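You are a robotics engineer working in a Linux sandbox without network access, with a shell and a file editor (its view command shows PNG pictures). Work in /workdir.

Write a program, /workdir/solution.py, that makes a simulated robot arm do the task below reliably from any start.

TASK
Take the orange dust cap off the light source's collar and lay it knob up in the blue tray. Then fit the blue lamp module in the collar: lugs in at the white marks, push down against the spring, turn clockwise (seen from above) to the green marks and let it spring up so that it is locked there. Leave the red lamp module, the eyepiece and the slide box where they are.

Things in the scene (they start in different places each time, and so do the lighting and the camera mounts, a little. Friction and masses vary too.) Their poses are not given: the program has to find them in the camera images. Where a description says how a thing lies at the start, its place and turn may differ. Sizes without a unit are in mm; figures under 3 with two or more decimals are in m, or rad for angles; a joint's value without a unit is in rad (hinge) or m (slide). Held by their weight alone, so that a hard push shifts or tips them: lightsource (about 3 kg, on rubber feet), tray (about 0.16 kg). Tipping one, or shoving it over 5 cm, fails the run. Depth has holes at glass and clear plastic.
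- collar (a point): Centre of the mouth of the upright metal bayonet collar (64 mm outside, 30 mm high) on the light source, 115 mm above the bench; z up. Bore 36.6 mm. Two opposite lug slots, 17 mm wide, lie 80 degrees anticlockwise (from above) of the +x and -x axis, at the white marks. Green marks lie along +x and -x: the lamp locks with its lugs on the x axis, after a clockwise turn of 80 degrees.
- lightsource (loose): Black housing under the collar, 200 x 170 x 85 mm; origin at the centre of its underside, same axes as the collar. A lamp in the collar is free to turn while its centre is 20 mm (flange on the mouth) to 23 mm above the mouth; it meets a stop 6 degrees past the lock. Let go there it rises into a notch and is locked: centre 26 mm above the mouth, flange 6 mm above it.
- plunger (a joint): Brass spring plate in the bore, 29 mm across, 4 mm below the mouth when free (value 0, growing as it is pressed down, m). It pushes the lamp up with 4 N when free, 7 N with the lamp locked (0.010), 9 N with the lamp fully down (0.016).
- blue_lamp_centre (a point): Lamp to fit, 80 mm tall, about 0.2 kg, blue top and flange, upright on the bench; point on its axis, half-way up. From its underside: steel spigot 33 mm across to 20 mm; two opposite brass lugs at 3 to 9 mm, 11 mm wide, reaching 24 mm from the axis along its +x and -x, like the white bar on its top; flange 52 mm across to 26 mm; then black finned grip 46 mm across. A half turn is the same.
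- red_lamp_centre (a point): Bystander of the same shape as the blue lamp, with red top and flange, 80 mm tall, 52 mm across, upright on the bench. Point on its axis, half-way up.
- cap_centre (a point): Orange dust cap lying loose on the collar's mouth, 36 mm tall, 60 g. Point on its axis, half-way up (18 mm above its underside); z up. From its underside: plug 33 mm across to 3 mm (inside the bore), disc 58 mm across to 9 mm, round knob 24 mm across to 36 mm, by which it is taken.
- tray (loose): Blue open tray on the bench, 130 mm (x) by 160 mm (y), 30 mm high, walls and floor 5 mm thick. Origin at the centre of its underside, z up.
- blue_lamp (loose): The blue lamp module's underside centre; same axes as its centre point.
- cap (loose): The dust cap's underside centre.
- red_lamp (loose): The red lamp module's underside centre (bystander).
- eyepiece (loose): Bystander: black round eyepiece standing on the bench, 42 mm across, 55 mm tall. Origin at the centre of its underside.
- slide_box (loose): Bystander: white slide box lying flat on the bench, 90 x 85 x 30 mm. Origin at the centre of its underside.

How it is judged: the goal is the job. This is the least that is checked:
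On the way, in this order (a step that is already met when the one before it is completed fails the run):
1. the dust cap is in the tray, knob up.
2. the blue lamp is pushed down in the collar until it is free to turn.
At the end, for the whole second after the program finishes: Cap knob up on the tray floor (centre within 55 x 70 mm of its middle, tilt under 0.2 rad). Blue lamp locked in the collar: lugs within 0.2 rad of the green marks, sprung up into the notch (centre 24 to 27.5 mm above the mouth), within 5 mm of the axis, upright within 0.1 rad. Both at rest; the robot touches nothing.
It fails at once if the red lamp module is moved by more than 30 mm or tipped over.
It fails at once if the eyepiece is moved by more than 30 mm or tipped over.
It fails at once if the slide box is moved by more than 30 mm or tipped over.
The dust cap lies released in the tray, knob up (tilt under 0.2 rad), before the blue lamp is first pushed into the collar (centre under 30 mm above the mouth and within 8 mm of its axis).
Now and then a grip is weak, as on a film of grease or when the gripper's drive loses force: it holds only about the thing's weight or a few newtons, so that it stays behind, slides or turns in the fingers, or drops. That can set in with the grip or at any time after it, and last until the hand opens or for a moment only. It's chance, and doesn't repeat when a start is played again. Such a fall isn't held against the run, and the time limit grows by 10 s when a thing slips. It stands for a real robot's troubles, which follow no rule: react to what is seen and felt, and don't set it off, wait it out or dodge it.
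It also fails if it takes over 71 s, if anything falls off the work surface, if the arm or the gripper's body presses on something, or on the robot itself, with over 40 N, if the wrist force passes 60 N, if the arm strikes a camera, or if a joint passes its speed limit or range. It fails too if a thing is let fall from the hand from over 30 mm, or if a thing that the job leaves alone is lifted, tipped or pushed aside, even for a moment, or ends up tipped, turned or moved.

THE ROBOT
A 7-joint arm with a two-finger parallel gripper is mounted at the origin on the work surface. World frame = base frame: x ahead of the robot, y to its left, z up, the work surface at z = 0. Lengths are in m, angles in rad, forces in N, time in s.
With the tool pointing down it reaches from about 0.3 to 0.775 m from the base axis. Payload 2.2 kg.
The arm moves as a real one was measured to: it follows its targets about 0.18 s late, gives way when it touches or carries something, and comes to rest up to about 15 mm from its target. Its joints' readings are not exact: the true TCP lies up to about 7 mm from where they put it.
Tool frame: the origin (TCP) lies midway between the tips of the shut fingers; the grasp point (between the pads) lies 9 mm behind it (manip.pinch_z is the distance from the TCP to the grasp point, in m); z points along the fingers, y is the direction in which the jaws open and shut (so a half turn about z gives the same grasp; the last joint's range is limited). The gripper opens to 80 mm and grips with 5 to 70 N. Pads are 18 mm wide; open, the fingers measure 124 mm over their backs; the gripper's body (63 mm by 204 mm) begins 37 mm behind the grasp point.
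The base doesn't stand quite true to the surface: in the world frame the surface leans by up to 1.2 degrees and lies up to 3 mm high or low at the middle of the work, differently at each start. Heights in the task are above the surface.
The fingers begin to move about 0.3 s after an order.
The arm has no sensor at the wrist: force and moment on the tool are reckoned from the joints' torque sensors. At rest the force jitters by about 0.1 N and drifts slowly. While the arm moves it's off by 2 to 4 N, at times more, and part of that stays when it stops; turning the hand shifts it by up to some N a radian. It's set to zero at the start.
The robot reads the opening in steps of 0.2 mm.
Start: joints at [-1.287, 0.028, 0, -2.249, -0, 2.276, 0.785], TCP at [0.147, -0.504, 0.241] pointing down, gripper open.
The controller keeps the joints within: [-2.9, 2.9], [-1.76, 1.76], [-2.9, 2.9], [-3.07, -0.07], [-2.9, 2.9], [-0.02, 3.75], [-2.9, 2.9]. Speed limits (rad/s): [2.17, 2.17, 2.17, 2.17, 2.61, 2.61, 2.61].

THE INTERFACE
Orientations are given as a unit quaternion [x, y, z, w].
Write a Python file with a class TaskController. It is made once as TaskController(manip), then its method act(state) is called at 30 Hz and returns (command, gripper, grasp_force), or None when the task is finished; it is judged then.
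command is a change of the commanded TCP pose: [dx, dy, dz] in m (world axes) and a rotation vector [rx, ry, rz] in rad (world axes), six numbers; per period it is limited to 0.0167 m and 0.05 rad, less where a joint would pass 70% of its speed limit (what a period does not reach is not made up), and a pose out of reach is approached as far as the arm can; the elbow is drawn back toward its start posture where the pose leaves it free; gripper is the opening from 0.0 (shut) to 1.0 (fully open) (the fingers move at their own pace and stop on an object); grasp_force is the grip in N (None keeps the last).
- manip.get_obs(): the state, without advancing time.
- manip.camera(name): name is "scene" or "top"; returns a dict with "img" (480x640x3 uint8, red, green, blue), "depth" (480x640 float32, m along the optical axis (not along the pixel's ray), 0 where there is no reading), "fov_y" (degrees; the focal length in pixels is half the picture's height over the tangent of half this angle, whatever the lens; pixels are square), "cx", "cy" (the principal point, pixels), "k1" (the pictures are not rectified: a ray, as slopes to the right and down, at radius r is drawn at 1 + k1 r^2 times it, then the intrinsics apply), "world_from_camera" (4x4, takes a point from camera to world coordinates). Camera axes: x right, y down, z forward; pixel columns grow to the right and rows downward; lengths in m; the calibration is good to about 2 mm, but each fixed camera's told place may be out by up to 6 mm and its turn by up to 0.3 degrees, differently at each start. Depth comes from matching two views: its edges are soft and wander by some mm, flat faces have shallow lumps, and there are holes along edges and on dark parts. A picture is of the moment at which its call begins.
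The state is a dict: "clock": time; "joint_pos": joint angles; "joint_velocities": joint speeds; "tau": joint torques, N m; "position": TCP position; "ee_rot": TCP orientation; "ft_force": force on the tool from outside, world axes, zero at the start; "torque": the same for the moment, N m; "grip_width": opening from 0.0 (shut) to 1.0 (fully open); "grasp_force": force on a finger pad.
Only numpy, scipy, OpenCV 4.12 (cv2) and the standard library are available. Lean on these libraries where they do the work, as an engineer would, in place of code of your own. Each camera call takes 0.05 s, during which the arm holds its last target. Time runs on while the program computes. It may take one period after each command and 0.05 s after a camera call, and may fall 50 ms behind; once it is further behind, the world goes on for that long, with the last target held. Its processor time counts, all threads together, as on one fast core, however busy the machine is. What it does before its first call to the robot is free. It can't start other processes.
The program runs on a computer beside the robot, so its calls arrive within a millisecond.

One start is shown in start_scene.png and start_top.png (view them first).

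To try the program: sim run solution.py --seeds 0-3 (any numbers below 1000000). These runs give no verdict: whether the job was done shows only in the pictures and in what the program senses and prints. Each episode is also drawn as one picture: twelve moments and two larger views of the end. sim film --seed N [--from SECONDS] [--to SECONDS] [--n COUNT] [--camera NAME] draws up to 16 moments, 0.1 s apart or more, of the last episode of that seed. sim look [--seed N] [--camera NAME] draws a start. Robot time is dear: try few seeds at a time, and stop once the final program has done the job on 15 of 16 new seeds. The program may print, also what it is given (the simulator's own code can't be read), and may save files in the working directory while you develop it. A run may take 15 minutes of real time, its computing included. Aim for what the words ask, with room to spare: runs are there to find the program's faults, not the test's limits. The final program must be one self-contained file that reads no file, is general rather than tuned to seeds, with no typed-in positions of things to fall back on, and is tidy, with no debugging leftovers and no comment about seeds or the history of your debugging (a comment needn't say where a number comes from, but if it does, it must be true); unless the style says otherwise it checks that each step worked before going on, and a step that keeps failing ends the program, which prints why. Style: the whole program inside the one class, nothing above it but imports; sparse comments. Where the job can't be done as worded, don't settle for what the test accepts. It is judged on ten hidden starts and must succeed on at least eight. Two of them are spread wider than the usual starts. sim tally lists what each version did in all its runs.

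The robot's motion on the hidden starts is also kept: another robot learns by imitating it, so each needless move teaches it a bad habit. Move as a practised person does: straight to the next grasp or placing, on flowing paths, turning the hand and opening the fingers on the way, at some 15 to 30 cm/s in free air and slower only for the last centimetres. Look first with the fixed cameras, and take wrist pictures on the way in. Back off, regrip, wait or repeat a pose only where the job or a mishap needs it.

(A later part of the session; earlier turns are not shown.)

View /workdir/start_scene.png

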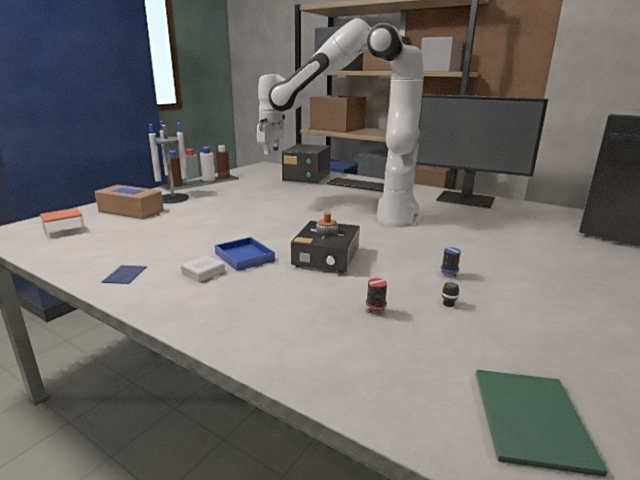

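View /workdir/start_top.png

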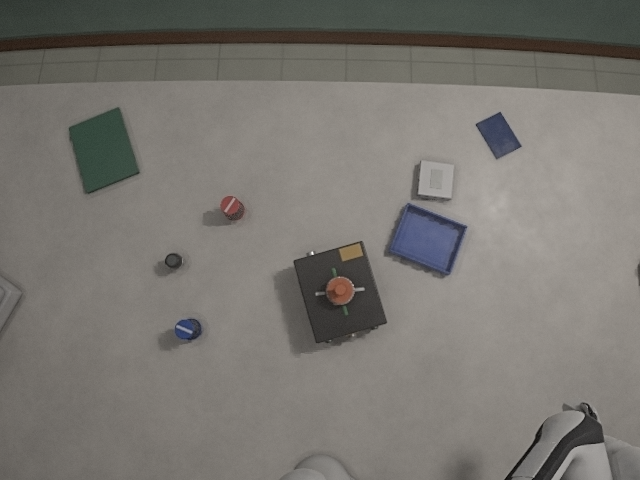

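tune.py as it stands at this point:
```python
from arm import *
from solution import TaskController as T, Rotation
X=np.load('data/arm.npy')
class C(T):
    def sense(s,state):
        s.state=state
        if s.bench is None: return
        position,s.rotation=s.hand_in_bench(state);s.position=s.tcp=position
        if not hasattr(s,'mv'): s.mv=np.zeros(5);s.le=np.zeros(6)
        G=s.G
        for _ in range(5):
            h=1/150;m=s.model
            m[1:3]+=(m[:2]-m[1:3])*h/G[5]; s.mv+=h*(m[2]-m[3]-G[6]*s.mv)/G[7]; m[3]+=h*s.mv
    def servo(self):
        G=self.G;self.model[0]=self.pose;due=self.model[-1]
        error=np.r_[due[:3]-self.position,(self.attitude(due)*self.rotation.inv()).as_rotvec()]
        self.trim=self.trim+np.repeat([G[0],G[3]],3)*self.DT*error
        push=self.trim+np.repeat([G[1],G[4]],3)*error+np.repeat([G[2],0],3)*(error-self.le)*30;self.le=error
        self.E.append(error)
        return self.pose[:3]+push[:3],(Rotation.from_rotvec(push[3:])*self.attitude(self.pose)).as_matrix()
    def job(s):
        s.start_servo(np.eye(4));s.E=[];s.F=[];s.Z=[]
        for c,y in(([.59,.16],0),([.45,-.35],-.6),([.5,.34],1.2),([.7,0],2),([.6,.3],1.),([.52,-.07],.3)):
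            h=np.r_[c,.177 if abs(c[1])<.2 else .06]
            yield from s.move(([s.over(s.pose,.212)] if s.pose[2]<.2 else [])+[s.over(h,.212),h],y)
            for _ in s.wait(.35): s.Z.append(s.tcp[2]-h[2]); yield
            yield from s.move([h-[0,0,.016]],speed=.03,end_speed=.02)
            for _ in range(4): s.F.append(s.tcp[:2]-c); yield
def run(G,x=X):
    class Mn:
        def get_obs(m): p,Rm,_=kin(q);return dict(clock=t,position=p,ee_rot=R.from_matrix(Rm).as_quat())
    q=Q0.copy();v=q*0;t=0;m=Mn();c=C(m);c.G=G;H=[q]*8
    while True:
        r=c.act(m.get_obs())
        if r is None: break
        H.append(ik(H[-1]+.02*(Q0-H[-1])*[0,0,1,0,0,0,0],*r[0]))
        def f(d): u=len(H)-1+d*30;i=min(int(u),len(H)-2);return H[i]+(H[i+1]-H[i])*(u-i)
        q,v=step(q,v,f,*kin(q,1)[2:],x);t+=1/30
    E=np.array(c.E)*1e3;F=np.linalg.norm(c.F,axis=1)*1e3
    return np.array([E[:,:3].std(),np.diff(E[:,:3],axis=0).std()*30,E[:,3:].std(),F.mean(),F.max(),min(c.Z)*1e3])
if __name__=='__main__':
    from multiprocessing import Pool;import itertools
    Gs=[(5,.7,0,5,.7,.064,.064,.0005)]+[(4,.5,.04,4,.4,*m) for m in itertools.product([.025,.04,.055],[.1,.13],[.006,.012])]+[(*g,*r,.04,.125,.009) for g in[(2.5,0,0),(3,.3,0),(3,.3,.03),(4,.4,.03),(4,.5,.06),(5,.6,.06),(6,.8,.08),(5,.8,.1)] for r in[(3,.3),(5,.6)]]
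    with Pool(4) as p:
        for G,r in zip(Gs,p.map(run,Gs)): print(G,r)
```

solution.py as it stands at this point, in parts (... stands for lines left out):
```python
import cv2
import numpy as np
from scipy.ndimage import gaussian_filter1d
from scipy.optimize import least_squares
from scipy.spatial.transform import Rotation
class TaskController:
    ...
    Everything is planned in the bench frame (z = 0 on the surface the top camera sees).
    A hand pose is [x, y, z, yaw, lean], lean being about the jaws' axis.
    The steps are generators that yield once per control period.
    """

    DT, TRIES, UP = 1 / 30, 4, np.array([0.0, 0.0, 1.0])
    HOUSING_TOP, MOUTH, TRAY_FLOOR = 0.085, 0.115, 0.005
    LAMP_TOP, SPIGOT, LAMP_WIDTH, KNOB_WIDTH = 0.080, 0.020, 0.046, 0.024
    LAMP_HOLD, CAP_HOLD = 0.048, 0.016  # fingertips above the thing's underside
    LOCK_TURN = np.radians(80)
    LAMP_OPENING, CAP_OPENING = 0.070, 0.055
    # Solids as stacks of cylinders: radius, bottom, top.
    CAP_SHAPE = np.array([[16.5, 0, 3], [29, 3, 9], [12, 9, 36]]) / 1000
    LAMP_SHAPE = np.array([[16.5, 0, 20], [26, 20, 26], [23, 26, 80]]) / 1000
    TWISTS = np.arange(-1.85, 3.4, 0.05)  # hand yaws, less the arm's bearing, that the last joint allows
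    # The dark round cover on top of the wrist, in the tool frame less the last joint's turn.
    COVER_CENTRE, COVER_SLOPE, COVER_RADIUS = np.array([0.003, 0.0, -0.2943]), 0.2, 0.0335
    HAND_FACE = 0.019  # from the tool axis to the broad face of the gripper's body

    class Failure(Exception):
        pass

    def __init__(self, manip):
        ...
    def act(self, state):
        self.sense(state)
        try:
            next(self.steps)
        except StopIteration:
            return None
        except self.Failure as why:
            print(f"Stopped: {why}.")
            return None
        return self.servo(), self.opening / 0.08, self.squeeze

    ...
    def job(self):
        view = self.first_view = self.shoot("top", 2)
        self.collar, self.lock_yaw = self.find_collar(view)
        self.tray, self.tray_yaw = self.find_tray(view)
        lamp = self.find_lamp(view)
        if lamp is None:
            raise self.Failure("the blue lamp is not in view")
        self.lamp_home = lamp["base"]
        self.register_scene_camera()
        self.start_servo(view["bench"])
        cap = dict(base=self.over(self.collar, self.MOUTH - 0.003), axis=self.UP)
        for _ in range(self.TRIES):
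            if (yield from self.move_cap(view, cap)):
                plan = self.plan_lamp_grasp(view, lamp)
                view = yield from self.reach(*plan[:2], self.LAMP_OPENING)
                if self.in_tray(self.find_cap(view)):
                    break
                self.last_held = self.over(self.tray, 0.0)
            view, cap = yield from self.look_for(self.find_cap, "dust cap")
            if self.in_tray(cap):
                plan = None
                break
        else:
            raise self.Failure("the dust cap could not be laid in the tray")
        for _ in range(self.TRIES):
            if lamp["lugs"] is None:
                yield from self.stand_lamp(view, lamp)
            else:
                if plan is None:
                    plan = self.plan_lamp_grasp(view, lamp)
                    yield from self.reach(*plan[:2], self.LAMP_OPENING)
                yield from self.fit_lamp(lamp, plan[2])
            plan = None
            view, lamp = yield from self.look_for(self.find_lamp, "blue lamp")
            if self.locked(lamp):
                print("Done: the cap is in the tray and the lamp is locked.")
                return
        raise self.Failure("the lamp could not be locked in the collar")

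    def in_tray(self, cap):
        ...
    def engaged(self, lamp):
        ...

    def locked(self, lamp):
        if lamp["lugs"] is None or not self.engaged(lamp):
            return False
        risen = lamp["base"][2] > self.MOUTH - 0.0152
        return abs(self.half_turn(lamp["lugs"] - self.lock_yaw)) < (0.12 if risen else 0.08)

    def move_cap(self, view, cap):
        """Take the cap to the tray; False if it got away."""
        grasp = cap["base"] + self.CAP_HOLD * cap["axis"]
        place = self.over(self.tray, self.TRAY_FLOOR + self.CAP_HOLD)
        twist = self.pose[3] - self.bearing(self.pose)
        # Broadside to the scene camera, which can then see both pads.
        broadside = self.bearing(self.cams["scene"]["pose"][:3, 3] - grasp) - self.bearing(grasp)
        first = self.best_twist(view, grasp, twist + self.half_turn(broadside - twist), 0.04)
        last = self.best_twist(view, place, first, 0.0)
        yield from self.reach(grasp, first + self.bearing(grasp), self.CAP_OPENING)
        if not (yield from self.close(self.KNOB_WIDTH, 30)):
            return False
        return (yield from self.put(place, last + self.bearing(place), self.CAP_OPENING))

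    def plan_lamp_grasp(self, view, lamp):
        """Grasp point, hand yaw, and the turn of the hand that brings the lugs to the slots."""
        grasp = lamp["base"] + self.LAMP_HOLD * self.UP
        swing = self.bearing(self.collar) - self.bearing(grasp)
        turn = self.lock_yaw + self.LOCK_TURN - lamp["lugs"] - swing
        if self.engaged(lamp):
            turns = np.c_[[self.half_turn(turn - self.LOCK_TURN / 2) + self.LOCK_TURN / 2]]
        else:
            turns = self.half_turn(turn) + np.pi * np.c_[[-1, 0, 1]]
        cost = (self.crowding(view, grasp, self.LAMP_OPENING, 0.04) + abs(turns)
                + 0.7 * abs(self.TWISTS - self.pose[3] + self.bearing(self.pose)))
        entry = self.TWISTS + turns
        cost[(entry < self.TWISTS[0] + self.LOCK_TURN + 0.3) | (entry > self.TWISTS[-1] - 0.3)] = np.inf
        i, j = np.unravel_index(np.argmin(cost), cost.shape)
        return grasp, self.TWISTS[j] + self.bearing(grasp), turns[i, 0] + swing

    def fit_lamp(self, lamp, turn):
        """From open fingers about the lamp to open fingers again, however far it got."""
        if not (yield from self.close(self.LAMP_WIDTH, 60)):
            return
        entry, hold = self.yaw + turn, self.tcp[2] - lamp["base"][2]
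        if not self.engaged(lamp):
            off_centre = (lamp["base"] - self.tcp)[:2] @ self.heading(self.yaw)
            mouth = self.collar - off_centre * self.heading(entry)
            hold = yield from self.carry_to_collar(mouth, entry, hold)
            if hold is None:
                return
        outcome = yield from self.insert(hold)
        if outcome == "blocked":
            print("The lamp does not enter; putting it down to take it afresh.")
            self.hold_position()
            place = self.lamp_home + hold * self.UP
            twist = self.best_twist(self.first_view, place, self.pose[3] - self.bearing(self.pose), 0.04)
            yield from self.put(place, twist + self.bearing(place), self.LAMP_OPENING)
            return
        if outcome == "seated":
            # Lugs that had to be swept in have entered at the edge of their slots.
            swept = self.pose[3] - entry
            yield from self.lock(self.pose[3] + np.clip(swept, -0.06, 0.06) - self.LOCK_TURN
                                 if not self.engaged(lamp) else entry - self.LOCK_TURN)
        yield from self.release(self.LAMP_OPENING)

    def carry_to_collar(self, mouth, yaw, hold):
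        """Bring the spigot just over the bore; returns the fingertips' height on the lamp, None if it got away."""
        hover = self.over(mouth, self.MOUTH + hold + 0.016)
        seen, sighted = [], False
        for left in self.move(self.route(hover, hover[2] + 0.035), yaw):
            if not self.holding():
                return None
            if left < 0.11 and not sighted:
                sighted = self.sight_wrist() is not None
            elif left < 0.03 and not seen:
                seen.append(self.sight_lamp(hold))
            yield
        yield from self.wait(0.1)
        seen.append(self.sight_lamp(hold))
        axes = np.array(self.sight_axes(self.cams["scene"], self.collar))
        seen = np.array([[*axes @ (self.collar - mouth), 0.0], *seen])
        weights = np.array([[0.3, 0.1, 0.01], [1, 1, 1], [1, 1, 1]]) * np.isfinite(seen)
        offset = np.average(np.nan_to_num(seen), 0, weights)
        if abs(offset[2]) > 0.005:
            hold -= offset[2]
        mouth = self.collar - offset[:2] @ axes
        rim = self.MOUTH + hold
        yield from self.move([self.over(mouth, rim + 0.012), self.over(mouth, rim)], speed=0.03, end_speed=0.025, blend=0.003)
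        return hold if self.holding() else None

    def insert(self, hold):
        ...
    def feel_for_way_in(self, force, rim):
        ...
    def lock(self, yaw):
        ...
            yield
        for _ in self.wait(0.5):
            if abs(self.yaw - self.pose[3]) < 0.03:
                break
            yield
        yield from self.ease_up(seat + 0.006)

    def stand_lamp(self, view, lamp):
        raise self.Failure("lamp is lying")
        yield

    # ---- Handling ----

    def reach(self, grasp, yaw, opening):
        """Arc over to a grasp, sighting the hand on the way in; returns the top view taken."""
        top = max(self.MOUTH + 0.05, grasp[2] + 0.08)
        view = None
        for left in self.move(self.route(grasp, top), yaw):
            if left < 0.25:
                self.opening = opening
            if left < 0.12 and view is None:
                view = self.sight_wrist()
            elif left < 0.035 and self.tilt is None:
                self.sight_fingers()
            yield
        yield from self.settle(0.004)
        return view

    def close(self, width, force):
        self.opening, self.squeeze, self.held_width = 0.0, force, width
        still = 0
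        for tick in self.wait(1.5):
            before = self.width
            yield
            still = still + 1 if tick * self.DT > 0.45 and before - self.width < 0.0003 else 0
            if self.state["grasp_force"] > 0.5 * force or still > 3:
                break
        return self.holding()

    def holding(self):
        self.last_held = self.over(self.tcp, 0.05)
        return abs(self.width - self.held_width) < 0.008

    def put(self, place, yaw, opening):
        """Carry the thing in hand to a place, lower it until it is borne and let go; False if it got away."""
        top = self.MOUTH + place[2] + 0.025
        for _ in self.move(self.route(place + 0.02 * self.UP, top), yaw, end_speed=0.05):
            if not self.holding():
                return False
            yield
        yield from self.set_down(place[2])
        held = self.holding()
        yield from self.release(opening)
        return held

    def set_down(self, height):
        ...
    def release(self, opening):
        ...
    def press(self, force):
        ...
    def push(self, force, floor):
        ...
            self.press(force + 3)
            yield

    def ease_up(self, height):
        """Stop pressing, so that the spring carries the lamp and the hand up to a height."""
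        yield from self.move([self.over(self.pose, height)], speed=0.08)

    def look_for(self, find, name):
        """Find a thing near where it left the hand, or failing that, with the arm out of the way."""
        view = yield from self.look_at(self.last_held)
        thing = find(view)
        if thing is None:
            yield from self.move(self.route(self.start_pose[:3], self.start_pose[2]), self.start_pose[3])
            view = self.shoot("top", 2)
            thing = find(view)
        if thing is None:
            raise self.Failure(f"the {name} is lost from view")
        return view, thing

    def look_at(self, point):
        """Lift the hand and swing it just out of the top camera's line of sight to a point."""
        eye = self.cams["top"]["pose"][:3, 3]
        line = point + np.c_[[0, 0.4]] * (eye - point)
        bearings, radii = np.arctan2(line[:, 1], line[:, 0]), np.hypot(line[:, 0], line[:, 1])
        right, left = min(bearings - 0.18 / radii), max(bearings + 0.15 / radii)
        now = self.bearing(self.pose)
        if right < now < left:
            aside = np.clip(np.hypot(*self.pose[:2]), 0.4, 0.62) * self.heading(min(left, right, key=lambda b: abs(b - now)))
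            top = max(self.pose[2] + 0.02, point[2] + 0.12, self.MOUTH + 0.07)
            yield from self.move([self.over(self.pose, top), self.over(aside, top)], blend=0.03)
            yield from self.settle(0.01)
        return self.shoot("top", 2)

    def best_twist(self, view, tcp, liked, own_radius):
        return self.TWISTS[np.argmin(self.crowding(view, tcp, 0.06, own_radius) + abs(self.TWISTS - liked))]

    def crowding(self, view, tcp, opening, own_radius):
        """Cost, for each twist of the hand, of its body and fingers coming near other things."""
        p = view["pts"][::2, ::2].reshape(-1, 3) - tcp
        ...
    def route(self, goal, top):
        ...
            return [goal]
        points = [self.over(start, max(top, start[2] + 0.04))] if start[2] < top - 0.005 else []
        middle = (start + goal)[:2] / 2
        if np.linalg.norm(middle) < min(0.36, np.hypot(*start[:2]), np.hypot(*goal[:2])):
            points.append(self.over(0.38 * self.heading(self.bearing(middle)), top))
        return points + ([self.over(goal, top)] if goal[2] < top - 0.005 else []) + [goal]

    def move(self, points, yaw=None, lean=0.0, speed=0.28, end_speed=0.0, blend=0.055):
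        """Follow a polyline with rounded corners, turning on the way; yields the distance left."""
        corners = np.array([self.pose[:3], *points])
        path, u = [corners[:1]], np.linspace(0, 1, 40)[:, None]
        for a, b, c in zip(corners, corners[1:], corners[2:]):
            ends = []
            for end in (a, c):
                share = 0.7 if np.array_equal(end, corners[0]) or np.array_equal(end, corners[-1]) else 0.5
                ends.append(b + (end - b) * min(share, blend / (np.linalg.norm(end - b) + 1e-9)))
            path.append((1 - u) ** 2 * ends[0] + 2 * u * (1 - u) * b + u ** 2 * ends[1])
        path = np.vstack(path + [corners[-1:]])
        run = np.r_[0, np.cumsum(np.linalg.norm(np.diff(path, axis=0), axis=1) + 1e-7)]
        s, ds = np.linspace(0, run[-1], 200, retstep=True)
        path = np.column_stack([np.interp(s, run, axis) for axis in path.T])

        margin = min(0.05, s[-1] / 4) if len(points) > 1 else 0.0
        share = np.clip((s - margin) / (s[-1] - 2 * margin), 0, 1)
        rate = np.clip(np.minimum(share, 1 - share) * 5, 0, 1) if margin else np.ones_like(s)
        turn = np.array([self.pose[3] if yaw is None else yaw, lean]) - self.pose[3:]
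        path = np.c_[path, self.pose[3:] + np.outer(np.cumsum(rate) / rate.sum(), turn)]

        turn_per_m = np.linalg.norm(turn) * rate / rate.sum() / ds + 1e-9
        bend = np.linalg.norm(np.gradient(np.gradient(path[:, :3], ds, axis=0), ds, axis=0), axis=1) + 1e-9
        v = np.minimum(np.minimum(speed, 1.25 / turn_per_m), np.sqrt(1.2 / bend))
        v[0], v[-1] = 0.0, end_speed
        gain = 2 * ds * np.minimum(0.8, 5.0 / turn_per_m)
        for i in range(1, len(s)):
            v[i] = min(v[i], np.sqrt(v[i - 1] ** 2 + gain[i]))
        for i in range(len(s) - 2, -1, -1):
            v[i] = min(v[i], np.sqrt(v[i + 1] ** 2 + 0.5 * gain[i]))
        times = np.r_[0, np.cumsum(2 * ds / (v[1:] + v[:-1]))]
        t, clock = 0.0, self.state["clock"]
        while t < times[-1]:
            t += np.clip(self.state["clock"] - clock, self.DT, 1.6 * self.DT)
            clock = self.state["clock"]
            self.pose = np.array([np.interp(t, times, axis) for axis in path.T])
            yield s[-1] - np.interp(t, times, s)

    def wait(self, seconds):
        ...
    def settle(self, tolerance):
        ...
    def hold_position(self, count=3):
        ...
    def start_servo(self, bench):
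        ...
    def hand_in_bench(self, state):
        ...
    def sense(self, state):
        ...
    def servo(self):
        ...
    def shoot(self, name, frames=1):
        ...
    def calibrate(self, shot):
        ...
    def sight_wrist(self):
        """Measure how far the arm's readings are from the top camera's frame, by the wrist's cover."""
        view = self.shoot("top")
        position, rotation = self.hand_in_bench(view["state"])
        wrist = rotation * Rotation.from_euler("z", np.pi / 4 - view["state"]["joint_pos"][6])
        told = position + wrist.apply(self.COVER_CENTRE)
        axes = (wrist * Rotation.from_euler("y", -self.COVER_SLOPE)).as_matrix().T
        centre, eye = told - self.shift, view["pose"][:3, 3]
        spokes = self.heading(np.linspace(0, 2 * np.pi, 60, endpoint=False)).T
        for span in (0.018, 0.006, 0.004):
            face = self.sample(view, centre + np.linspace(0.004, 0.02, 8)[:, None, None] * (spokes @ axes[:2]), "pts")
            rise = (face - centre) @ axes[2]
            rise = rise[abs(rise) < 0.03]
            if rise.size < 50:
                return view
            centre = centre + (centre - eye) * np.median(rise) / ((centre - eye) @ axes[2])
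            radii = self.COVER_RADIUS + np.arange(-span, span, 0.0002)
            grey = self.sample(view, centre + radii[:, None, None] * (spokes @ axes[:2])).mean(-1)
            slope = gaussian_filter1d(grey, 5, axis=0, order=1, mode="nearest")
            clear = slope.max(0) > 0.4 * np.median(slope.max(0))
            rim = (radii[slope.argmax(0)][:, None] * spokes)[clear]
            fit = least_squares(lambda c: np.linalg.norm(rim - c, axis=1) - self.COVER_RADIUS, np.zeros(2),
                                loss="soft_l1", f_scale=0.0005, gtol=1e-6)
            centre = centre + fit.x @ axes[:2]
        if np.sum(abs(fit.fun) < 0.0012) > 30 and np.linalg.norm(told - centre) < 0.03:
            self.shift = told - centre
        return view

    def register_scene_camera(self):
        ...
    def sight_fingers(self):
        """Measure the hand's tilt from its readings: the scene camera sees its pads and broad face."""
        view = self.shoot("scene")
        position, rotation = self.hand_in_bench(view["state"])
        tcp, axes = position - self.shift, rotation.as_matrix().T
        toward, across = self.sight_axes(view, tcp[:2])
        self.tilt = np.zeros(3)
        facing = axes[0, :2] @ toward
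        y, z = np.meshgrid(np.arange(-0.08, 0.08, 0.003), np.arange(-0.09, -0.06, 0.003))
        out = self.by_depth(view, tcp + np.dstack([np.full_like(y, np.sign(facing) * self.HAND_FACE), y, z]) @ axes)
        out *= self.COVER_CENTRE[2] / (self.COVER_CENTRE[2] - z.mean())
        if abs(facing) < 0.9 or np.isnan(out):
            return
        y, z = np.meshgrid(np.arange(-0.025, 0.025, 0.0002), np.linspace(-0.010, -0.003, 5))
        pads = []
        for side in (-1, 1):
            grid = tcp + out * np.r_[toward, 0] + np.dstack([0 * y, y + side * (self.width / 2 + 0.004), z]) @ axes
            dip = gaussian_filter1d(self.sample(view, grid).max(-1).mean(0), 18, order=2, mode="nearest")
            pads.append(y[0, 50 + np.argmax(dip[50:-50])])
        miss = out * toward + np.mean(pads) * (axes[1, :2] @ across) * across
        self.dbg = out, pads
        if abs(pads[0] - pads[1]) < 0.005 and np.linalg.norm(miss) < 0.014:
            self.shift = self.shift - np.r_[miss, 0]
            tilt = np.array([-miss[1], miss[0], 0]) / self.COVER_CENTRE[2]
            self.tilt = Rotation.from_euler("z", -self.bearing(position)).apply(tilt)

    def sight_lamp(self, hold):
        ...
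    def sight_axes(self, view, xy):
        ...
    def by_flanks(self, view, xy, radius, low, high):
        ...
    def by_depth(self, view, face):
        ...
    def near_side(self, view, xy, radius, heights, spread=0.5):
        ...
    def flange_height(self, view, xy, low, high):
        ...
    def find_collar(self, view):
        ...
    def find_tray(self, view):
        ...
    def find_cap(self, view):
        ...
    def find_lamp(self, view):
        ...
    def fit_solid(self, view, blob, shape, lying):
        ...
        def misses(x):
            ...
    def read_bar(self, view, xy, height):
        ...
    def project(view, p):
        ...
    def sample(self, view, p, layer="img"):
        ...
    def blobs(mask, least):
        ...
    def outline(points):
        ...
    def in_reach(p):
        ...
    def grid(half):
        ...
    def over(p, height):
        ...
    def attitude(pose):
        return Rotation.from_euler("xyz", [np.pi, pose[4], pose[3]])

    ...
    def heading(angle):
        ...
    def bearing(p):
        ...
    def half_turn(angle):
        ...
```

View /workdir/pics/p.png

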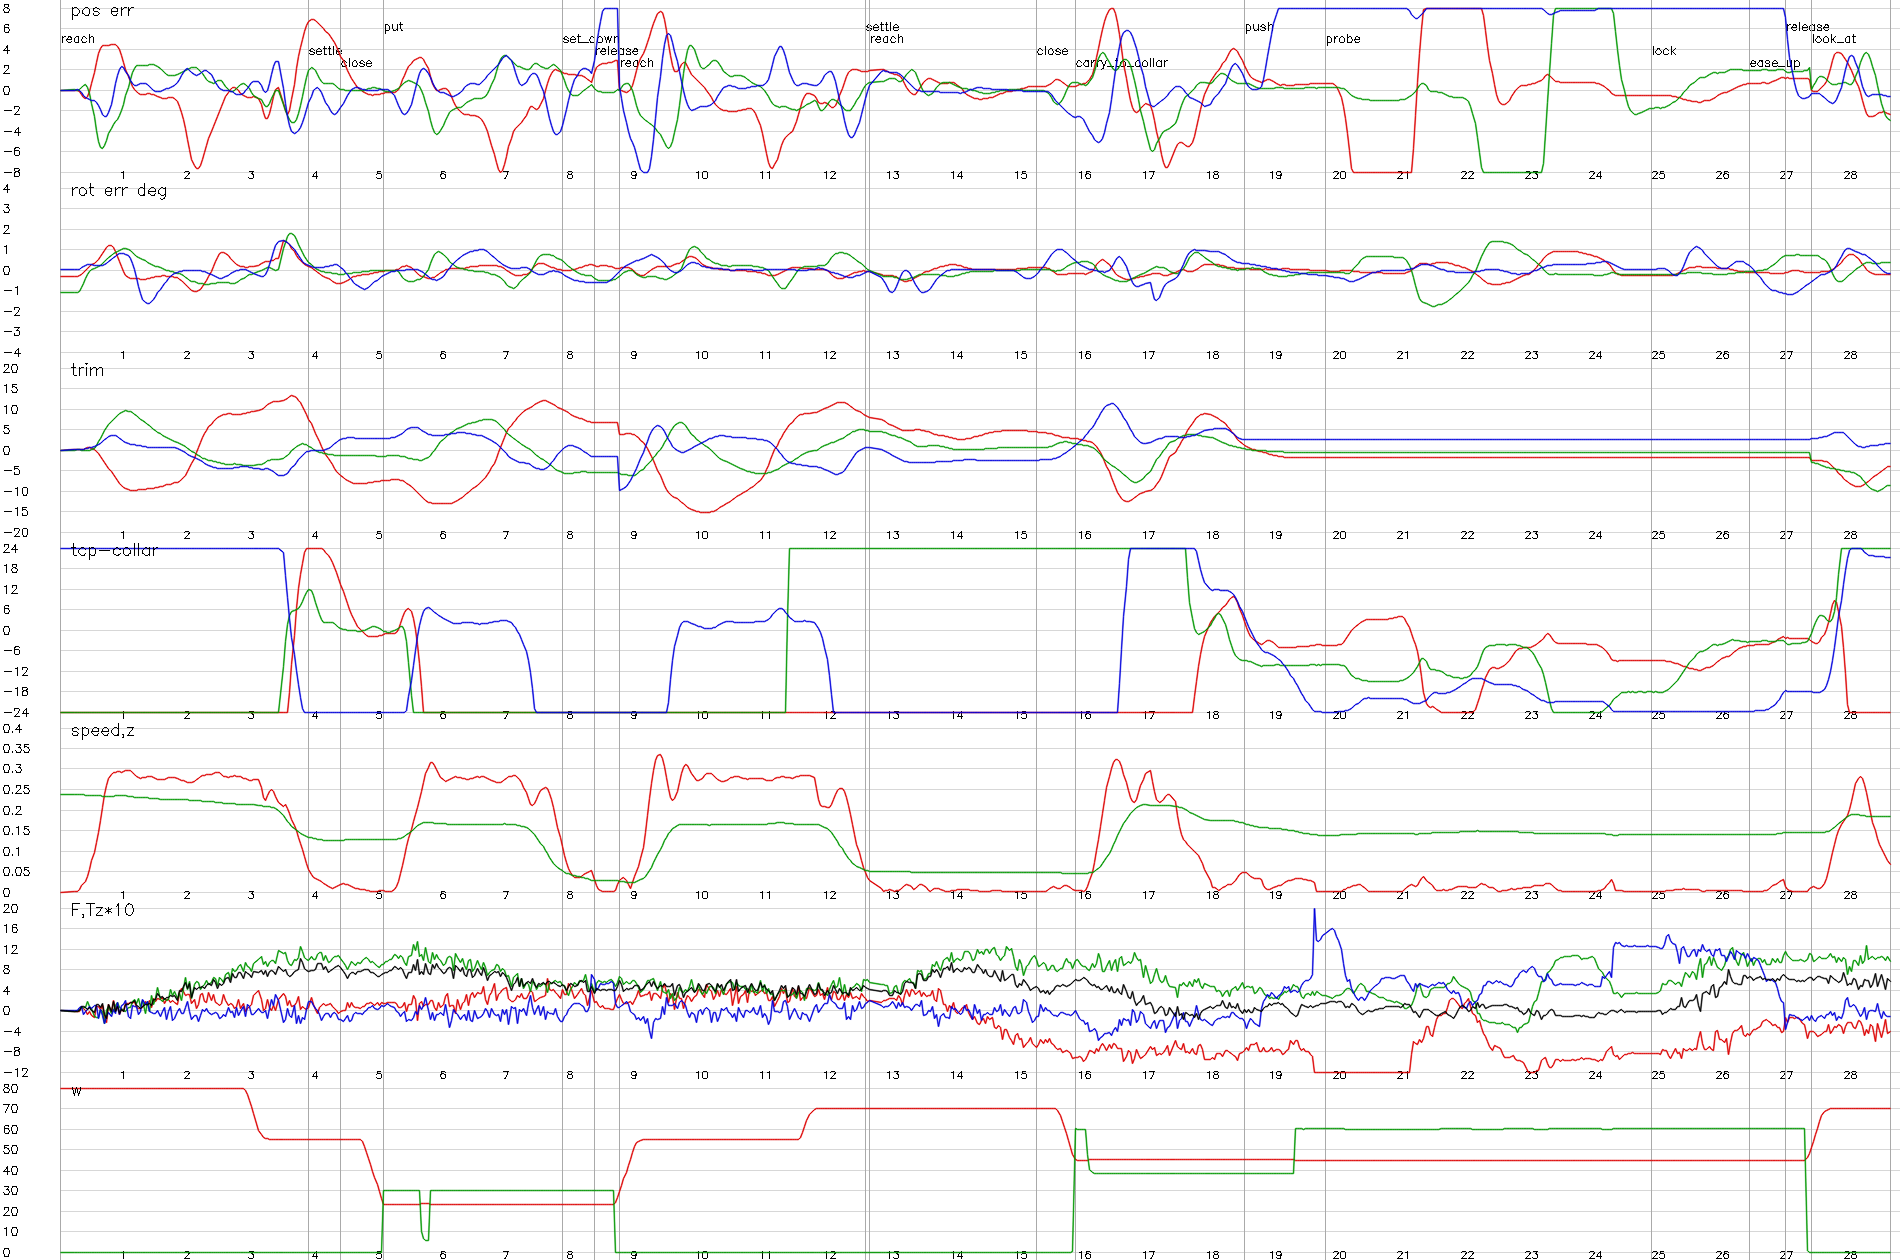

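```bash
cd /workdir; python3 - <<'E'
import pickle,numpy as np
log,_,m=pickle.load(open('data/r368243.pkl','rb'))
for l in log:
    t=l['clock']
    if 5.6<t<5.92 or 16.02<t<16.25 or 19.25<t<19.4 or 8.4<t<8.5: print('%.2f w%.1f f%.1f z%.1f'%(t,l['grip_width']*80,l['grasp_force'],l['tcp'][2]*1e3))
s=open('tune.py').read()
s=s.replace("        self.E.append(error)","""        if not hasattr(self,'z'): self.z=np.zeros(7);self.lp=self.pose.copy()
        J=kin(self.state['q'])[2];d=self.pose-self.lp;self.lp=self.pose.copy()
        dq=np.linalg.pinv(J)@np.r_[d[:3],0,0,d[3]]
        self.z=np.clip(self.z+np.clip(dq/G[9],-G[10],G[10]),-1,1)
        K=J.T*np.repeat([210,10],3)@J+np.diag([40,30,50,25,35,25,10.])
        push=push+G[8]*J@np.linalg.solve(K,self.z*[.6,.7,.4,1.3,1.,.55,.5])
        self.E.append(error)""").replace("dict(clock=t,","dict(q=q,clock=t,")
a=s.index("    Gs=");b=s.index("    with Pool")
s=s[:a]+"    Gs=[(5,.7,.085,4.5,.5,.043,.12,.009,0,1,1)]+[(5,.7,.085,4.5,.5,m,.12,.009,g,w,r) for m in(.035,.043) for g in(.6,.9) for w in(.001,.004) for r in(.3,.6)]\n"+s[b:]
open('tune.py','w').write(s)
E
OMP_NUM_THREADS=1 python3 tune.py
```

```text
5.63 w23.3 f30.0 z164.3
5.67 w23.5 f9.9 z166.8
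5.70 w23.5 f6.4 z168.4
5.73 w23.5 f5.8 z169.3
5.77 w23.5 f5.6 z169.5
5.80 w23.3 f30.0 z169.3
5.83 w23.3 f30.0 z168.8
5.87 w23.3 f30.0 z168.3
5.90 w23.3 f30.0 z167.7
8.43 w23.3 f30.0 z28.3
8.47 w23.3 f30.0 z28.3
16.03 w44.9 f59.9 z45.5
16.07 w44.9 f59.9 z45.6
16.10 w44.9 f47.8 z46.0
16.13 w45.1 f40.5 z46.8
16.17 w45.1 f38.9 z48.3
16.20 w45.1 f38.5 z50.5
16.23 w45.1 f38.4 z53.7
19.28 w45.1 f38.4 z149.8
19.32 w45.1 f38.4 z148.8
19.35 w44.9 f60.0 z147.8
19.38 w44.9 f60.0 z146.7
(5, 0.7, 0.085, 4.5, 0.5, 0.043, 0.12, 0.009, 0, 1, 1) [ 2.335 13.926  7.057  0.406  0.857 -2.545]
(5, 0.7, 0.085, 4.5, 0.5, 0.035, 0.12, 0.009, 0.6, 0.001, 0.3) [ 2.017 13.78   5.517  0.78   1.408 -3.727]
(5, 0.7, 0.085, 4.5, 0.5, 0.035, 0.12, 0.009, 0.6, 0.001, 0.6) [ 1.983 13.363  5.522  0.771  1.734 -3.389]
(5, 0.7, 0.085, 4.5, 0.5, 0.035, 0.12, 0.009, 0.6, 0.004, 0.3) [ 2.041 14.067  5.737  0.501  1.297 -3.765]
(5, 0.7, 0.085, 4.5, 0.5, 0.035, 0.12, 0.009, 0.6, 0.004, 0.6) [ 1.983 13.398  5.724  0.612  1.339 -3.371]
(5, 0.7, 0.085, 4.5, 0.5, 0.035, 0.12, 0.009, 0.9, 0.001, 0.3) [ 2.03  14.007  5.427  0.96   1.706 -3.917]
(5, 0.7, 0.085, 4.5, 0.5, 0.035, 0.12, 0.009, 0.9, 0.001, 0.6) [ 1.996 13.607  5.444  0.737  1.758 -3.75 ]
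(5, 0.7, 0.085, 4.5, 0.5, 0.035, 0.12, 0.009, 0.9, 0.004, 0.3) [ 1.978 14.006  5.615  0.943  1.618 -3.936]
(5, 0.7, 0.085, 4.5, 0.5, 0.035, 0.12, 0.009, 0.9, 0.004, 0.6) [ 1.906 13.266  5.615  0.956  1.998 -3.792]
(5, 0.7, 0.085, 4.5, 0.5, 0.043, 0.12, 0.009, 0.6, 0.001, 0.3) [ 1.991 12.918  4.945  0.961  1.709 -2.616]
(5, 0.7, 0.085, 4.5, 0.5, 0.043, 0.12, 0.009, 0.6, 0.001, 0.6) [ 1.975 12.338  4.961  1.071  1.788 -2.377]
(5, 0.7, 0.085, 4.5, 0.5, 0.043, 0.12, 0.009, 0.6, 0.004, 0.3) [ 1.999 13.193  5.16   0.784  1.347 -2.678]
(5, 0.7, 0.085, 4.5, 0.5, 0.043, 0.12, 0.009, 0.6, 0.004, 0.6) [ 1.962 12.581  5.147  1.008  1.678 -2.361]
(5, 0.7, 0.085, 4.5, 0.5, 0.043, 0.12, 0.009, 0.9, 0.001, 0.3) [ 2.07  13.503  4.92   1.011  2.029 -3.122]
(5, 0.7, 0.085, 4.5, 0.5, 0.043, 0.12, 0.009, 0.9, 0.001, 0.6) [ 2.068 12.929  4.974  0.969  2.036 -2.867]
(5, 0.7, 0.085, 4.5, 0.5, 0.043, 0.12, 0.009, 0.9, 0.004, 0.3) [ 2.001 13.588  5.086  1.132  2.218 -3.09 ]
(5, 0.7, 0.085, 4.5, 0.5, 0.043, 0.12, 0.009, 0.9, 0.004, 0.6) [ 1.957 12.977  5.088  1.345  2.262 -3.049]
```

```bash
cd /workdir; cat > ed.py <<'E'
class Ed:
    def __init__(s): s.s=open('solution.py').read()
    def r(s,a,b): assert s.s.count(a)==1,(s.s.count(a),a); s.s=s.s.replace(a,b)
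    def fn(s,name,new):
        import re
        a=s.s.index(f'    def {name}(');m=re.compile(r'\n    (def |@|# ----)').search(s.s,a+5);s.s=s.s[:a]+new.lstrip('\n')+s.s[m.start():]
    def w(s): open('solution.py','w').write(s.s)
E
python3 - <<'E'
from ed import Ed
e=Ed()
e.r('''                view = yield from self.reach(*plan[:2], self.LAMP_OPENING)
                if self.in_tray(self.find_cap(view)):
                    break
''','''                if (yield from self.reach(plan[0], self.LAMP_OPENING, lambda seen: self.in_tray(self.find_cap(seen)))):
                    break
''')
e.r('yield from self.reach(*plan[:2], self.LAMP_OPENING)','yield from self.reach(plan[0], self.LAMP_OPENING)')
e.r('plan[2])','plan[1])')
e.r('"""Grasp point, hand yaw, and','"""Grasp pose, and')
e.r('return grasp, self.TWISTS[j] + self.bearing(grasp), turns[i, 0] + swing','return poses[j], turns[i, 0] + swing')
e.r('''        cost = (self.crowding(view, grasp, self.LAMP_OPENING, 0.04) + abs(turns)
                + 0.7 * abs(self.TWISTS - self.pose[3] + self.bearing(self.pose)))
''','''        poses = self.poses_at(grasp)
        cost = (self.crowding(view, poses, self.LAMP_OPENING, grasp) + abs(turns)
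                + 0.7 * abs(self.TWISTS - self.twist(self.pose)))
''')
e.fn('move_cap','''
    def move_cap(self, view, cap):
        """Take the cap to the tray; False if it got away."""
        slant = np.arccos(cap["axis"][2])
        opening, width, lean, height = self.CAP_OPENING, self.KNOB_WIDTH, 0.0, self.CAP_HOLD
        knob = cap["base"] + self.CAP_HOLD * cap["axis"]
        if slant < 0.3:
            # Broadside to the scene camera, which can then see both pads.
            yaw = self.bearing(self.cams["scene"]["pose"][:3, 3] - knob)
            twist = self.twist(self.pose) + self.half_turn(yaw - self.bearing(knob) - self.twist(self.pose))
            grasp = self.roomiest(view, self.poses_at(knob), opening, twist, knob)
        elif slant < 0.8:
            grasp = self.roomiest(view, self.poses_along(knob, cap["axis"], [slant], 0.0), opening, self.MID_TWIST, knob)
        else:
            disc = cap["base"] + 0.006 * cap["axis"]
            opening, width = 0.08, self.DISC_WIDTH
            poses = self.poses_along(disc, cap["axis"], [np.pi / 4], self.manip.pinch_z)
            grasp = self.roomiest(view, poses, opening, self.MID_TWIST, disc)
            righted = min(slant - 0.5, np.pi / 2)
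            lean, height = grasp[4] - np.sign(grasp[4]) * righted, width / 2 * np.sin(slant - righted)
        poses = self.poses_at(self.over(self.tray, self.TRAY_FLOOR + height), lean)
        place = self.roomiest(self.first_view, poses, width + 0.02, self.twist(grasp))
        yield from self.reach(grasp, opening)
        return (yield from self.close(width, 30)) and (yield from self.put(place, min(width + 0.02, 0.07)))
''')
e.r('''            place = self.lamp_home + hold * self.UP
            twist = self.best_twist(self.first_view, place, self.pose[3] - self.bearing(self.pose), 0.04)
            yield from self.put(place, twist + self.bearing(place), self.LAMP_OPENING)
''','''            poses = self.poses_at(self.lamp_home + hold * self.UP)
            place = self.roomiest(self.first_view, poses, self.LAMP_OPENING, self.twist(self.pose), self.lamp_home)
            yield from self.put(place, self.LAMP_OPENING)
''')
e.fn('stand_lamp','''
    def stand_lamp(self, view, lamp):
        """Take a fallen lamp with the hand leaning to its top, and stand it on the bench."""
        slant, grip, pinch = np.arccos(lamp["axis"][2]), 0.058, self.manip.pinch_z
        leans = [slant] if slant < 0.8 else [0.35, 0.55, 0.8]
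        poses = self.poses_along(lamp["base"] + grip * lamp["axis"], lamp["axis"], leans, pinch)
        grasp = self.roomiest(view, poses, 0.08, self.MID_TWIST, lamp["base"] + 0.045 * lamp["axis"], 0.06)
        lean = grasp[4] - np.sign(grasp[4]) * slant
        poses = self.poses_at(self.lamp_home + (grip - pinch * np.cos(lean)) * self.UP, lean)
        place = self.roomiest(self.first_view, poses, self.LAMP_OPENING, self.twist(grasp), self.lamp_home)
        yield from self.reach(grasp, 0.08)
        if (yield from self.close(self.LAMP_WIDTH, 60)):
            yield from self.put(place, self.LAMP_OPENING)
''')
e.fn('reach','''
    def reach(self, grasp, opening, go_on=None):
        """Arc over to a grasp, sighting the hand on the way in; gives up if go_on rejects that view."""
        top = max(self.MOUTH + 0.05, grasp[2] + 0.08)
        view = None
        for left in self.move(self.route(grasp[:3], top), *grasp[3:]):
            if left < 0.4 and self.pose[2] > self.MOUTH:
                self.opening = opening
            if left < 0.12 and view is None:
                view = self.sight_wrist()
                if go_on is not None and not go_on(view):
                    return False
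            elif left < 0.035 and self.tilt is None:
                self.sight_fingers()
            yield
        yield from self.settle(0.004)
        return True
''')
e.fn('close','''
    def close(self, width, force):
        """Grip a thing of a given width, afresh if the grip feels weak; False if it isn't there."""
        opening, self.held_width = self.opening, width
        for _ in range(self.TRIES):
            self.opening, self.squeeze, still = 0.0, force, 0
            for tick in self.wait(1.5):
                before = self.width
                yield
                still = still + 1 if tick * self.DT > 0.45 and before - self.width < 0.0003 else 0
                if self.state["grasp_force"] > 0.5 * force or still > 3:
                    break
            there = self.holding()
            if there and self.state["grasp_force"] > 0.5 * force:
                return True
            yield from self.release(opening)
            if not there:
                break
        return False
''')
e.fn('holding','''
    def holding(self):
        """Whether the thing is still between the fingers; a fading grip is tightened."""
        self.last_held = self.over(self.tcp, np.clip(self.tcp[2], 0, self.MOUTH))
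        if self.state["grasp_force"] < 0.5 * self.squeeze:
            self.squeeze = 70.0
        return abs(self.width - self.held_width) < 0.008
''')
e.r('''def put(self, place, yaw, opening):''','''def put(self, place, opening):''')
e.r('''self.route(place + 0.02 * self.UP, top), yaw, end''','''self.route(place[:3] + 0.02 * self.UP, top), *place[3:], end''')
e.fn('look_for','''
    def look_for(self, find, name):
        """Find a thing at rest near where it left the hand, or failing that, with the arm out of the way."""
        self.opening = max(self.opening, self.CAP_OPENING)
        yield from self.uncover(self.last_held)
        view = self.shoot("top", 2)
        thing = find(view)
        if thing is None:
            yield from self.move(self.route(self.start_pose[:3], self.start_pose[2]), self.start_pose[3])
            view = self.shoot("top", 2)
            thing = find(view)
        for _ in range(10):
            if thing is None:
                raise self.Failure(f"the {name} is lost from view")
            if thing["axis"][2] > 0.95:
                break
            yield from self.wait(0.3)
            view, before = self.shoot("top", 2), thing
            thing = find(view)
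            if thing is not None and np.linalg.norm(thing["base"] - before["base"]) < 0.008:
                break
        else:
            raise self.Failure(f"the {name} does not come to rest")
        if not 0.25 < np.hypot(*thing["base"][:2]) < 0.82:
            raise self.Failure(f"the {name} lies out of reach")
        return view, thing
''')
e.fn('look_at','''
    def uncover(self, point):
        """Lift the hand and swing it just out of the top camera's line of sight to a point."""
        line = point + np.c_[[0, 0.4]] * (self.cams["top"]["pose"][:3, 3] - point)
        bearings, radii = self.bearing(line.T), np.hypot(line[:, 0], line[:, 1])
        right, left = min(bearings - 0.18 / radii), max(bearings + 0.16 / radii)
        now = self.bearing(self.pose)
        top = max(self.pose[2] + 0.01, self.MOUTH + 0.1)
        points = [self.over(self.pose, top)]
        if right < now < left:
            side = min(left, right, key=lambda bearing: abs(bearing - now))
            points.append(self.over(np.clip(np.hypot(*self.pose[:2]), 0.4, 0.7) * self.heading(side), top))
        yield from self.move(points, blend=0.03, gentle=False)
        yield from self.settle(0.012)
''')
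e.fn('best_twist','''
    def poses_at(self, tcp, lean=0.0):
        return np.array([[*tcp, twist + self.bearing(tcp), lean] for twist in self.TWISTS])

    def poses_along(self, point, axis, leans, beyond):
        """Poses with level jaws across a slanting axis, leaning to its top, the fingertips beyond a point on it."""
        poses = np.array([[*point, self.bearing(axis) + k * np.pi, (-1) ** k * lean]
                          for k in range(-2, 3) for lean in leans])
        poses[:, :3] += self.attitude(poses).apply([0, 0, beyond])
        return poses[(self.twist(poses.T) > self.TWISTS[0]) & (self.twist(poses.T) < self.TWISTS[-1])]

    def roomiest(self, view, poses, opening, twist, *own):
        return poses[np.argmin(self.crowding(view, poses, opening, *own) + abs(self.twist(poses.T) - twist))]
''')
e.fn('crowding','''
    def crowding(self, view, poses, opening, own=None, own_radius=0.04):
        """Cost of each hand pose for coming near things other than its own, or for straining the wrist."""
        p = view["pts"][::2, ::2].reshape(-1, 3)
        p = p[(p[:, 2] > 0.015) & (p[:, 2] < 0.16)]
        p = p[np.linalg.norm(p[:, :2] - poses[0, :2], axis=1) < (0.25 if poses[0, 4] else 0.15)]
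        if own is not None:
            p = p[np.linalg.norm(p[:, :2] - own[:2], axis=1) > own_radius]
        frames = self.attitude(poses).as_matrix()
        x, y, z = np.moveaxis((p - poses[:, None, :3]) @ frames, -1, 0)
        gap = np.full(len(poses), 0.02)
        for half_x, half_y, behind in ((0.012, opening / 2 + 0.022, 0.0), (0.032, 0.102, 0.046), (0.07, 0.07, 0.12)):
            distance = np.maximum(np.maximum(abs(x) - half_x, abs(y) - half_y), 1.3 * (z + behind))
            gap = np.minimum(gap, distance.min(1, initial=1))
        wrist = np.linalg.norm((poses[:, :3] - 0.22 * frames[..., 2])[:, :2], axis=1)
        strain = 60 * np.maximum(abs(wrist - 0.55) - 0.13, 0) + 10 * np.maximum(abs(self.twist(poses.T) - self.MID_TWIST) - 2, 0)
        return 200 * (0.02 - gap) + strain * (poses[:, 4] != 0) - 2 * abs(poses[:, 4])
''')
e.r('''Rotation.from_euler("xyz", [np.pi, pose[4], pose[3]])
''','''Rotation.from_euler("yz", pose[..., [4, 3]]) * Rotation.from_quat([1, 0, 0, 0])

    @staticmethod
    def twist(pose):
        return pose[3] - np.arctan2(pose[1], pose[0])
''')
e.r('KNOB_WIDTH = 0.080, 0.020, 0.046, 0.024','KNOB_WIDTH, DISC_WIDTH = 0.080, 0.020, 0.046, 0.024, 0.058')
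e.r('joint allows\n','joint allows\n    MID_TWIST = np.pi / 4\n')
e.r('0.070, 0.055','0.074, 0.055')
e.r('blend=0.055):','blend=0.055, gentle=True):')
e.r('min(0.05, s[-1] / 4) if len(points) > 1 else 0.0','min(0.05, 0.4 * s[-1]) if s[-1] > 0.04 else 0.0')
e.r('''        v[0], v[-1] =''','''        if gentle:
            v = np.minimum(v, max(end_speed, 0.04) + 3.5 * (s[-1] - s))
        v[0], v[-1] =''')
e.r('''                seen.append(self.sight_lamp(hold))
            yield
        yield from self.wait(0.1)
''','''                seen.append(self.sight_lamp(hold))
                if seen[0][2] < -0.007:
                    break
            yield
        yield from self.settle(0.008)
''')
e.r('''        weights = np.array([[0.3, 0.1, 0.01], [1, 1, 1], [1, 1, 1]]) * np.isfinite(seen)
''','''        weights = 1.0 * np.isfinite(seen)
        weights[0] = 0.3, 0.1, 0.01
''')
e.r('''        for span in (0.018''','''        if axes[2] @ (centre - eye) < 0.7 * np.linalg.norm(centre - eye) or abs(self.pose[4]) > 0.1:
            return view
        for span in (0.018'''.replace('axes[2] @ (centre - eye) < 0.7 * np.linalg.norm(centre - eye) or ',''))
e.r('''        self.dbg = out, pads
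''','')
e.w()
d=open('dev_tail.py').read().replace("s.m=m;","s.m=m; s.pinch_z=m.pinch_z;")
d=d.replace("            return None\n        return s.fault","""            w=[(round(l['clock'],1),round(l['grasp_force'])) for a,l in zip(s.log,s.log[1:]) if l['tag'] not in('close','release','reach','uncover','settle') and abs(l['grasp_force']-a['grasp_force'])>4]; print('grip changes',w)
            return None\n        return s.fault""")
open('dev_tail.py','w').write(d)
E
cat solution.py dev_tail.py > dev.py; sim run dev.py --seeds 3-5
```

```text
seed 3: ran (22.47 s, 0.08 s of it while the program computed)
  peaks (forces smoothed over 0.04 s; joint_speed as a share of its limit): {'wrist_N': 26.38, 'joint_speed': 0.48}
  printed:
      t=0.0 find_lamp [ 41.8 425.7 -75. ] [0. 0. 1.] -36.5 cpu 0.029
      t=2.2 sight_wrist [ 2.6 -0.2 -5.8] cpu 0.025
      t=2.6 sight_fingers [ 4.1 -0.4 -5.8] tilt [-0.2  4.9  0. ] cpu 0.027
      t=10.5 sight_wrist [ 4.4  7.3 -4.4] cpu 0.014
      t=10.5 find_cap [ 555.  -380.2    8.3] [0.1122 0.0284 0.9933] tray [ 551.7 -377.5] cpu 0.016
      t=14.2 sight_wrist [ 5.4  3.7 -5.6] cpu 0.019
      t=14.6 sight_lamp [-0.4  5.9  0. ] cpu 0.012
      t=15.1 sight_lamp [-0.9  5.3  1. ] cpu 0.015
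      t=15.7 push [ 2.  -3.1  5.6] F -3.5
      t=16.3 push [ 4.4 -4.1 -7.7] F 1.2
      t=17.0 lock [  4.6  -4.1 -20.3] F 12.4
      t=18.6 ease_up [  2.   -8.7 -20. ] F 16.9
      t=21.0 find_lamp [ 1.6  0.3 25.8] [0. 0. 1.] -0.5 cpu 0.028
    Done: the cap is in the tray and the lamp is locked.
    log 347240
    grip changes [(4.1, 30), (12.2, 60)]
seed 4: ran (23.18 s)
  peaks (forces smoothed over 0.04 s; joint_speed as a share of its limit): {'wrist_N': 16.46, 'joint_speed': 0.48}
  printed:
      t=0.0 find_lamp [-160.2  207.6  -75. ] [0. 0. 1.] -12.7 cpu 0.027
      t=2.9 sight_wrist [8.  0.8 4.1] cpu 0.024
      t=3.3 sight_fingers [ 9.2 -1.5  4.1] tilt [7.8 4.  0. ] cpu 0.021
      t=11.5 sight_wrist [7.7 1.  3.6] cpu 0.016
      t=11.5 find_cap [ 513.6 -408.6    8.2] [ 0.2548 -0.2695  0.9287] tray [ 512.6 -414.2] cpu 0.012
      t=14.7 sight_wrist [8.7 0.8 4.4] cpu 0.018
      t=15.1 sight_lamp [2.5 4.1 nan] cpu 0.015
      t=15.6 sight_lamp [ 1.8  4.3 -1.5] cpu 0.018
      t=16.2 push [ 3.  -3.5  5.6] F -1.7
      t=16.9 push [ 1.5 -3.9 -8.5] F 3.7
      t=17.6 lock [  1.8  -3.8 -19.5] F 13.5
      t=19.2 ease_up [  0.9  -4.4 -19.1] F 15.0
      t=21.8 find_lamp [ 2.1  1.4 25. ] [0. 0. 1.] 0.1 cpu 0.026
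    Done: the cap is in the tray and the lamp is locked.
    log 363349
    grip changes [(4.9, 30), (13.2, 60)]
seed 5: ran (23.34 s, 0.06 s of it while the program computed)
  peaks (forces smoothed over 0.04 s; joint_speed as a share of its limit): {'wrist_N': 21.53, 'joint_speed': 0.49}
  printed:
      t=0.0 find_lamp [-22.8 244.7 -75. ] [0. 0. 1.] 84.2 cpu 0.028
      t=2.8 sight_wrist [4.5 0.3 1.3] cpu 0.027
      t=3.2 sight_fingers [ 4.9 -3.   1.3] tilt [11.3 -0.8  0. ] cpu 0.014
      t=11.9 sight_wrist [4.3 1.4 0.1] cpu 0.020
      t=11.9 find_cap [ 560.4 -367.4   10. ] [-0.1205 -0.1816  0.976 ] tray [ 553.8 -371.1] cpu 0.016
      t=14.9 sight_wrist [4.5 0.9 1.1] cpu 0.018
      t=15.3 sight_lamp [ 0.7  3.  -2.5] cpu 0.020
      t=15.8 sight_lamp [-0.5  4.1 -2.5] cpu 0.030
      t=16.5 push [-0.2 -3.3  4.9] F -1.1
      t=17.1 push [ 2.3 -3.1 -8.2] F 5.5
      t=17.8 lock [  3.5  -2.5 -16.9] F 14.4
      t=19.4 ease_up [  3.3  -2.8 -16.9] F 19.9
      t=21.9 find_lamp [ 1.7  0.9 24.6] [0. 0. 1.] -0.2 cpu 0.016
    Done: the cap is in the tray and the lamp is locked.
    log 357985
    grip changes [(4.9, 30), (13.6, 60), (14.3, 25), (14.3, 15), (14.8, 70)]
seed 3 drawn, picture: /workdir/pics/film_15_3.png
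seed 4 drawn, picture: /workdir/pics/film_15_4.png
seed 5 drawn, picture: /workdir/pics/film_15_5.png
3 run
```

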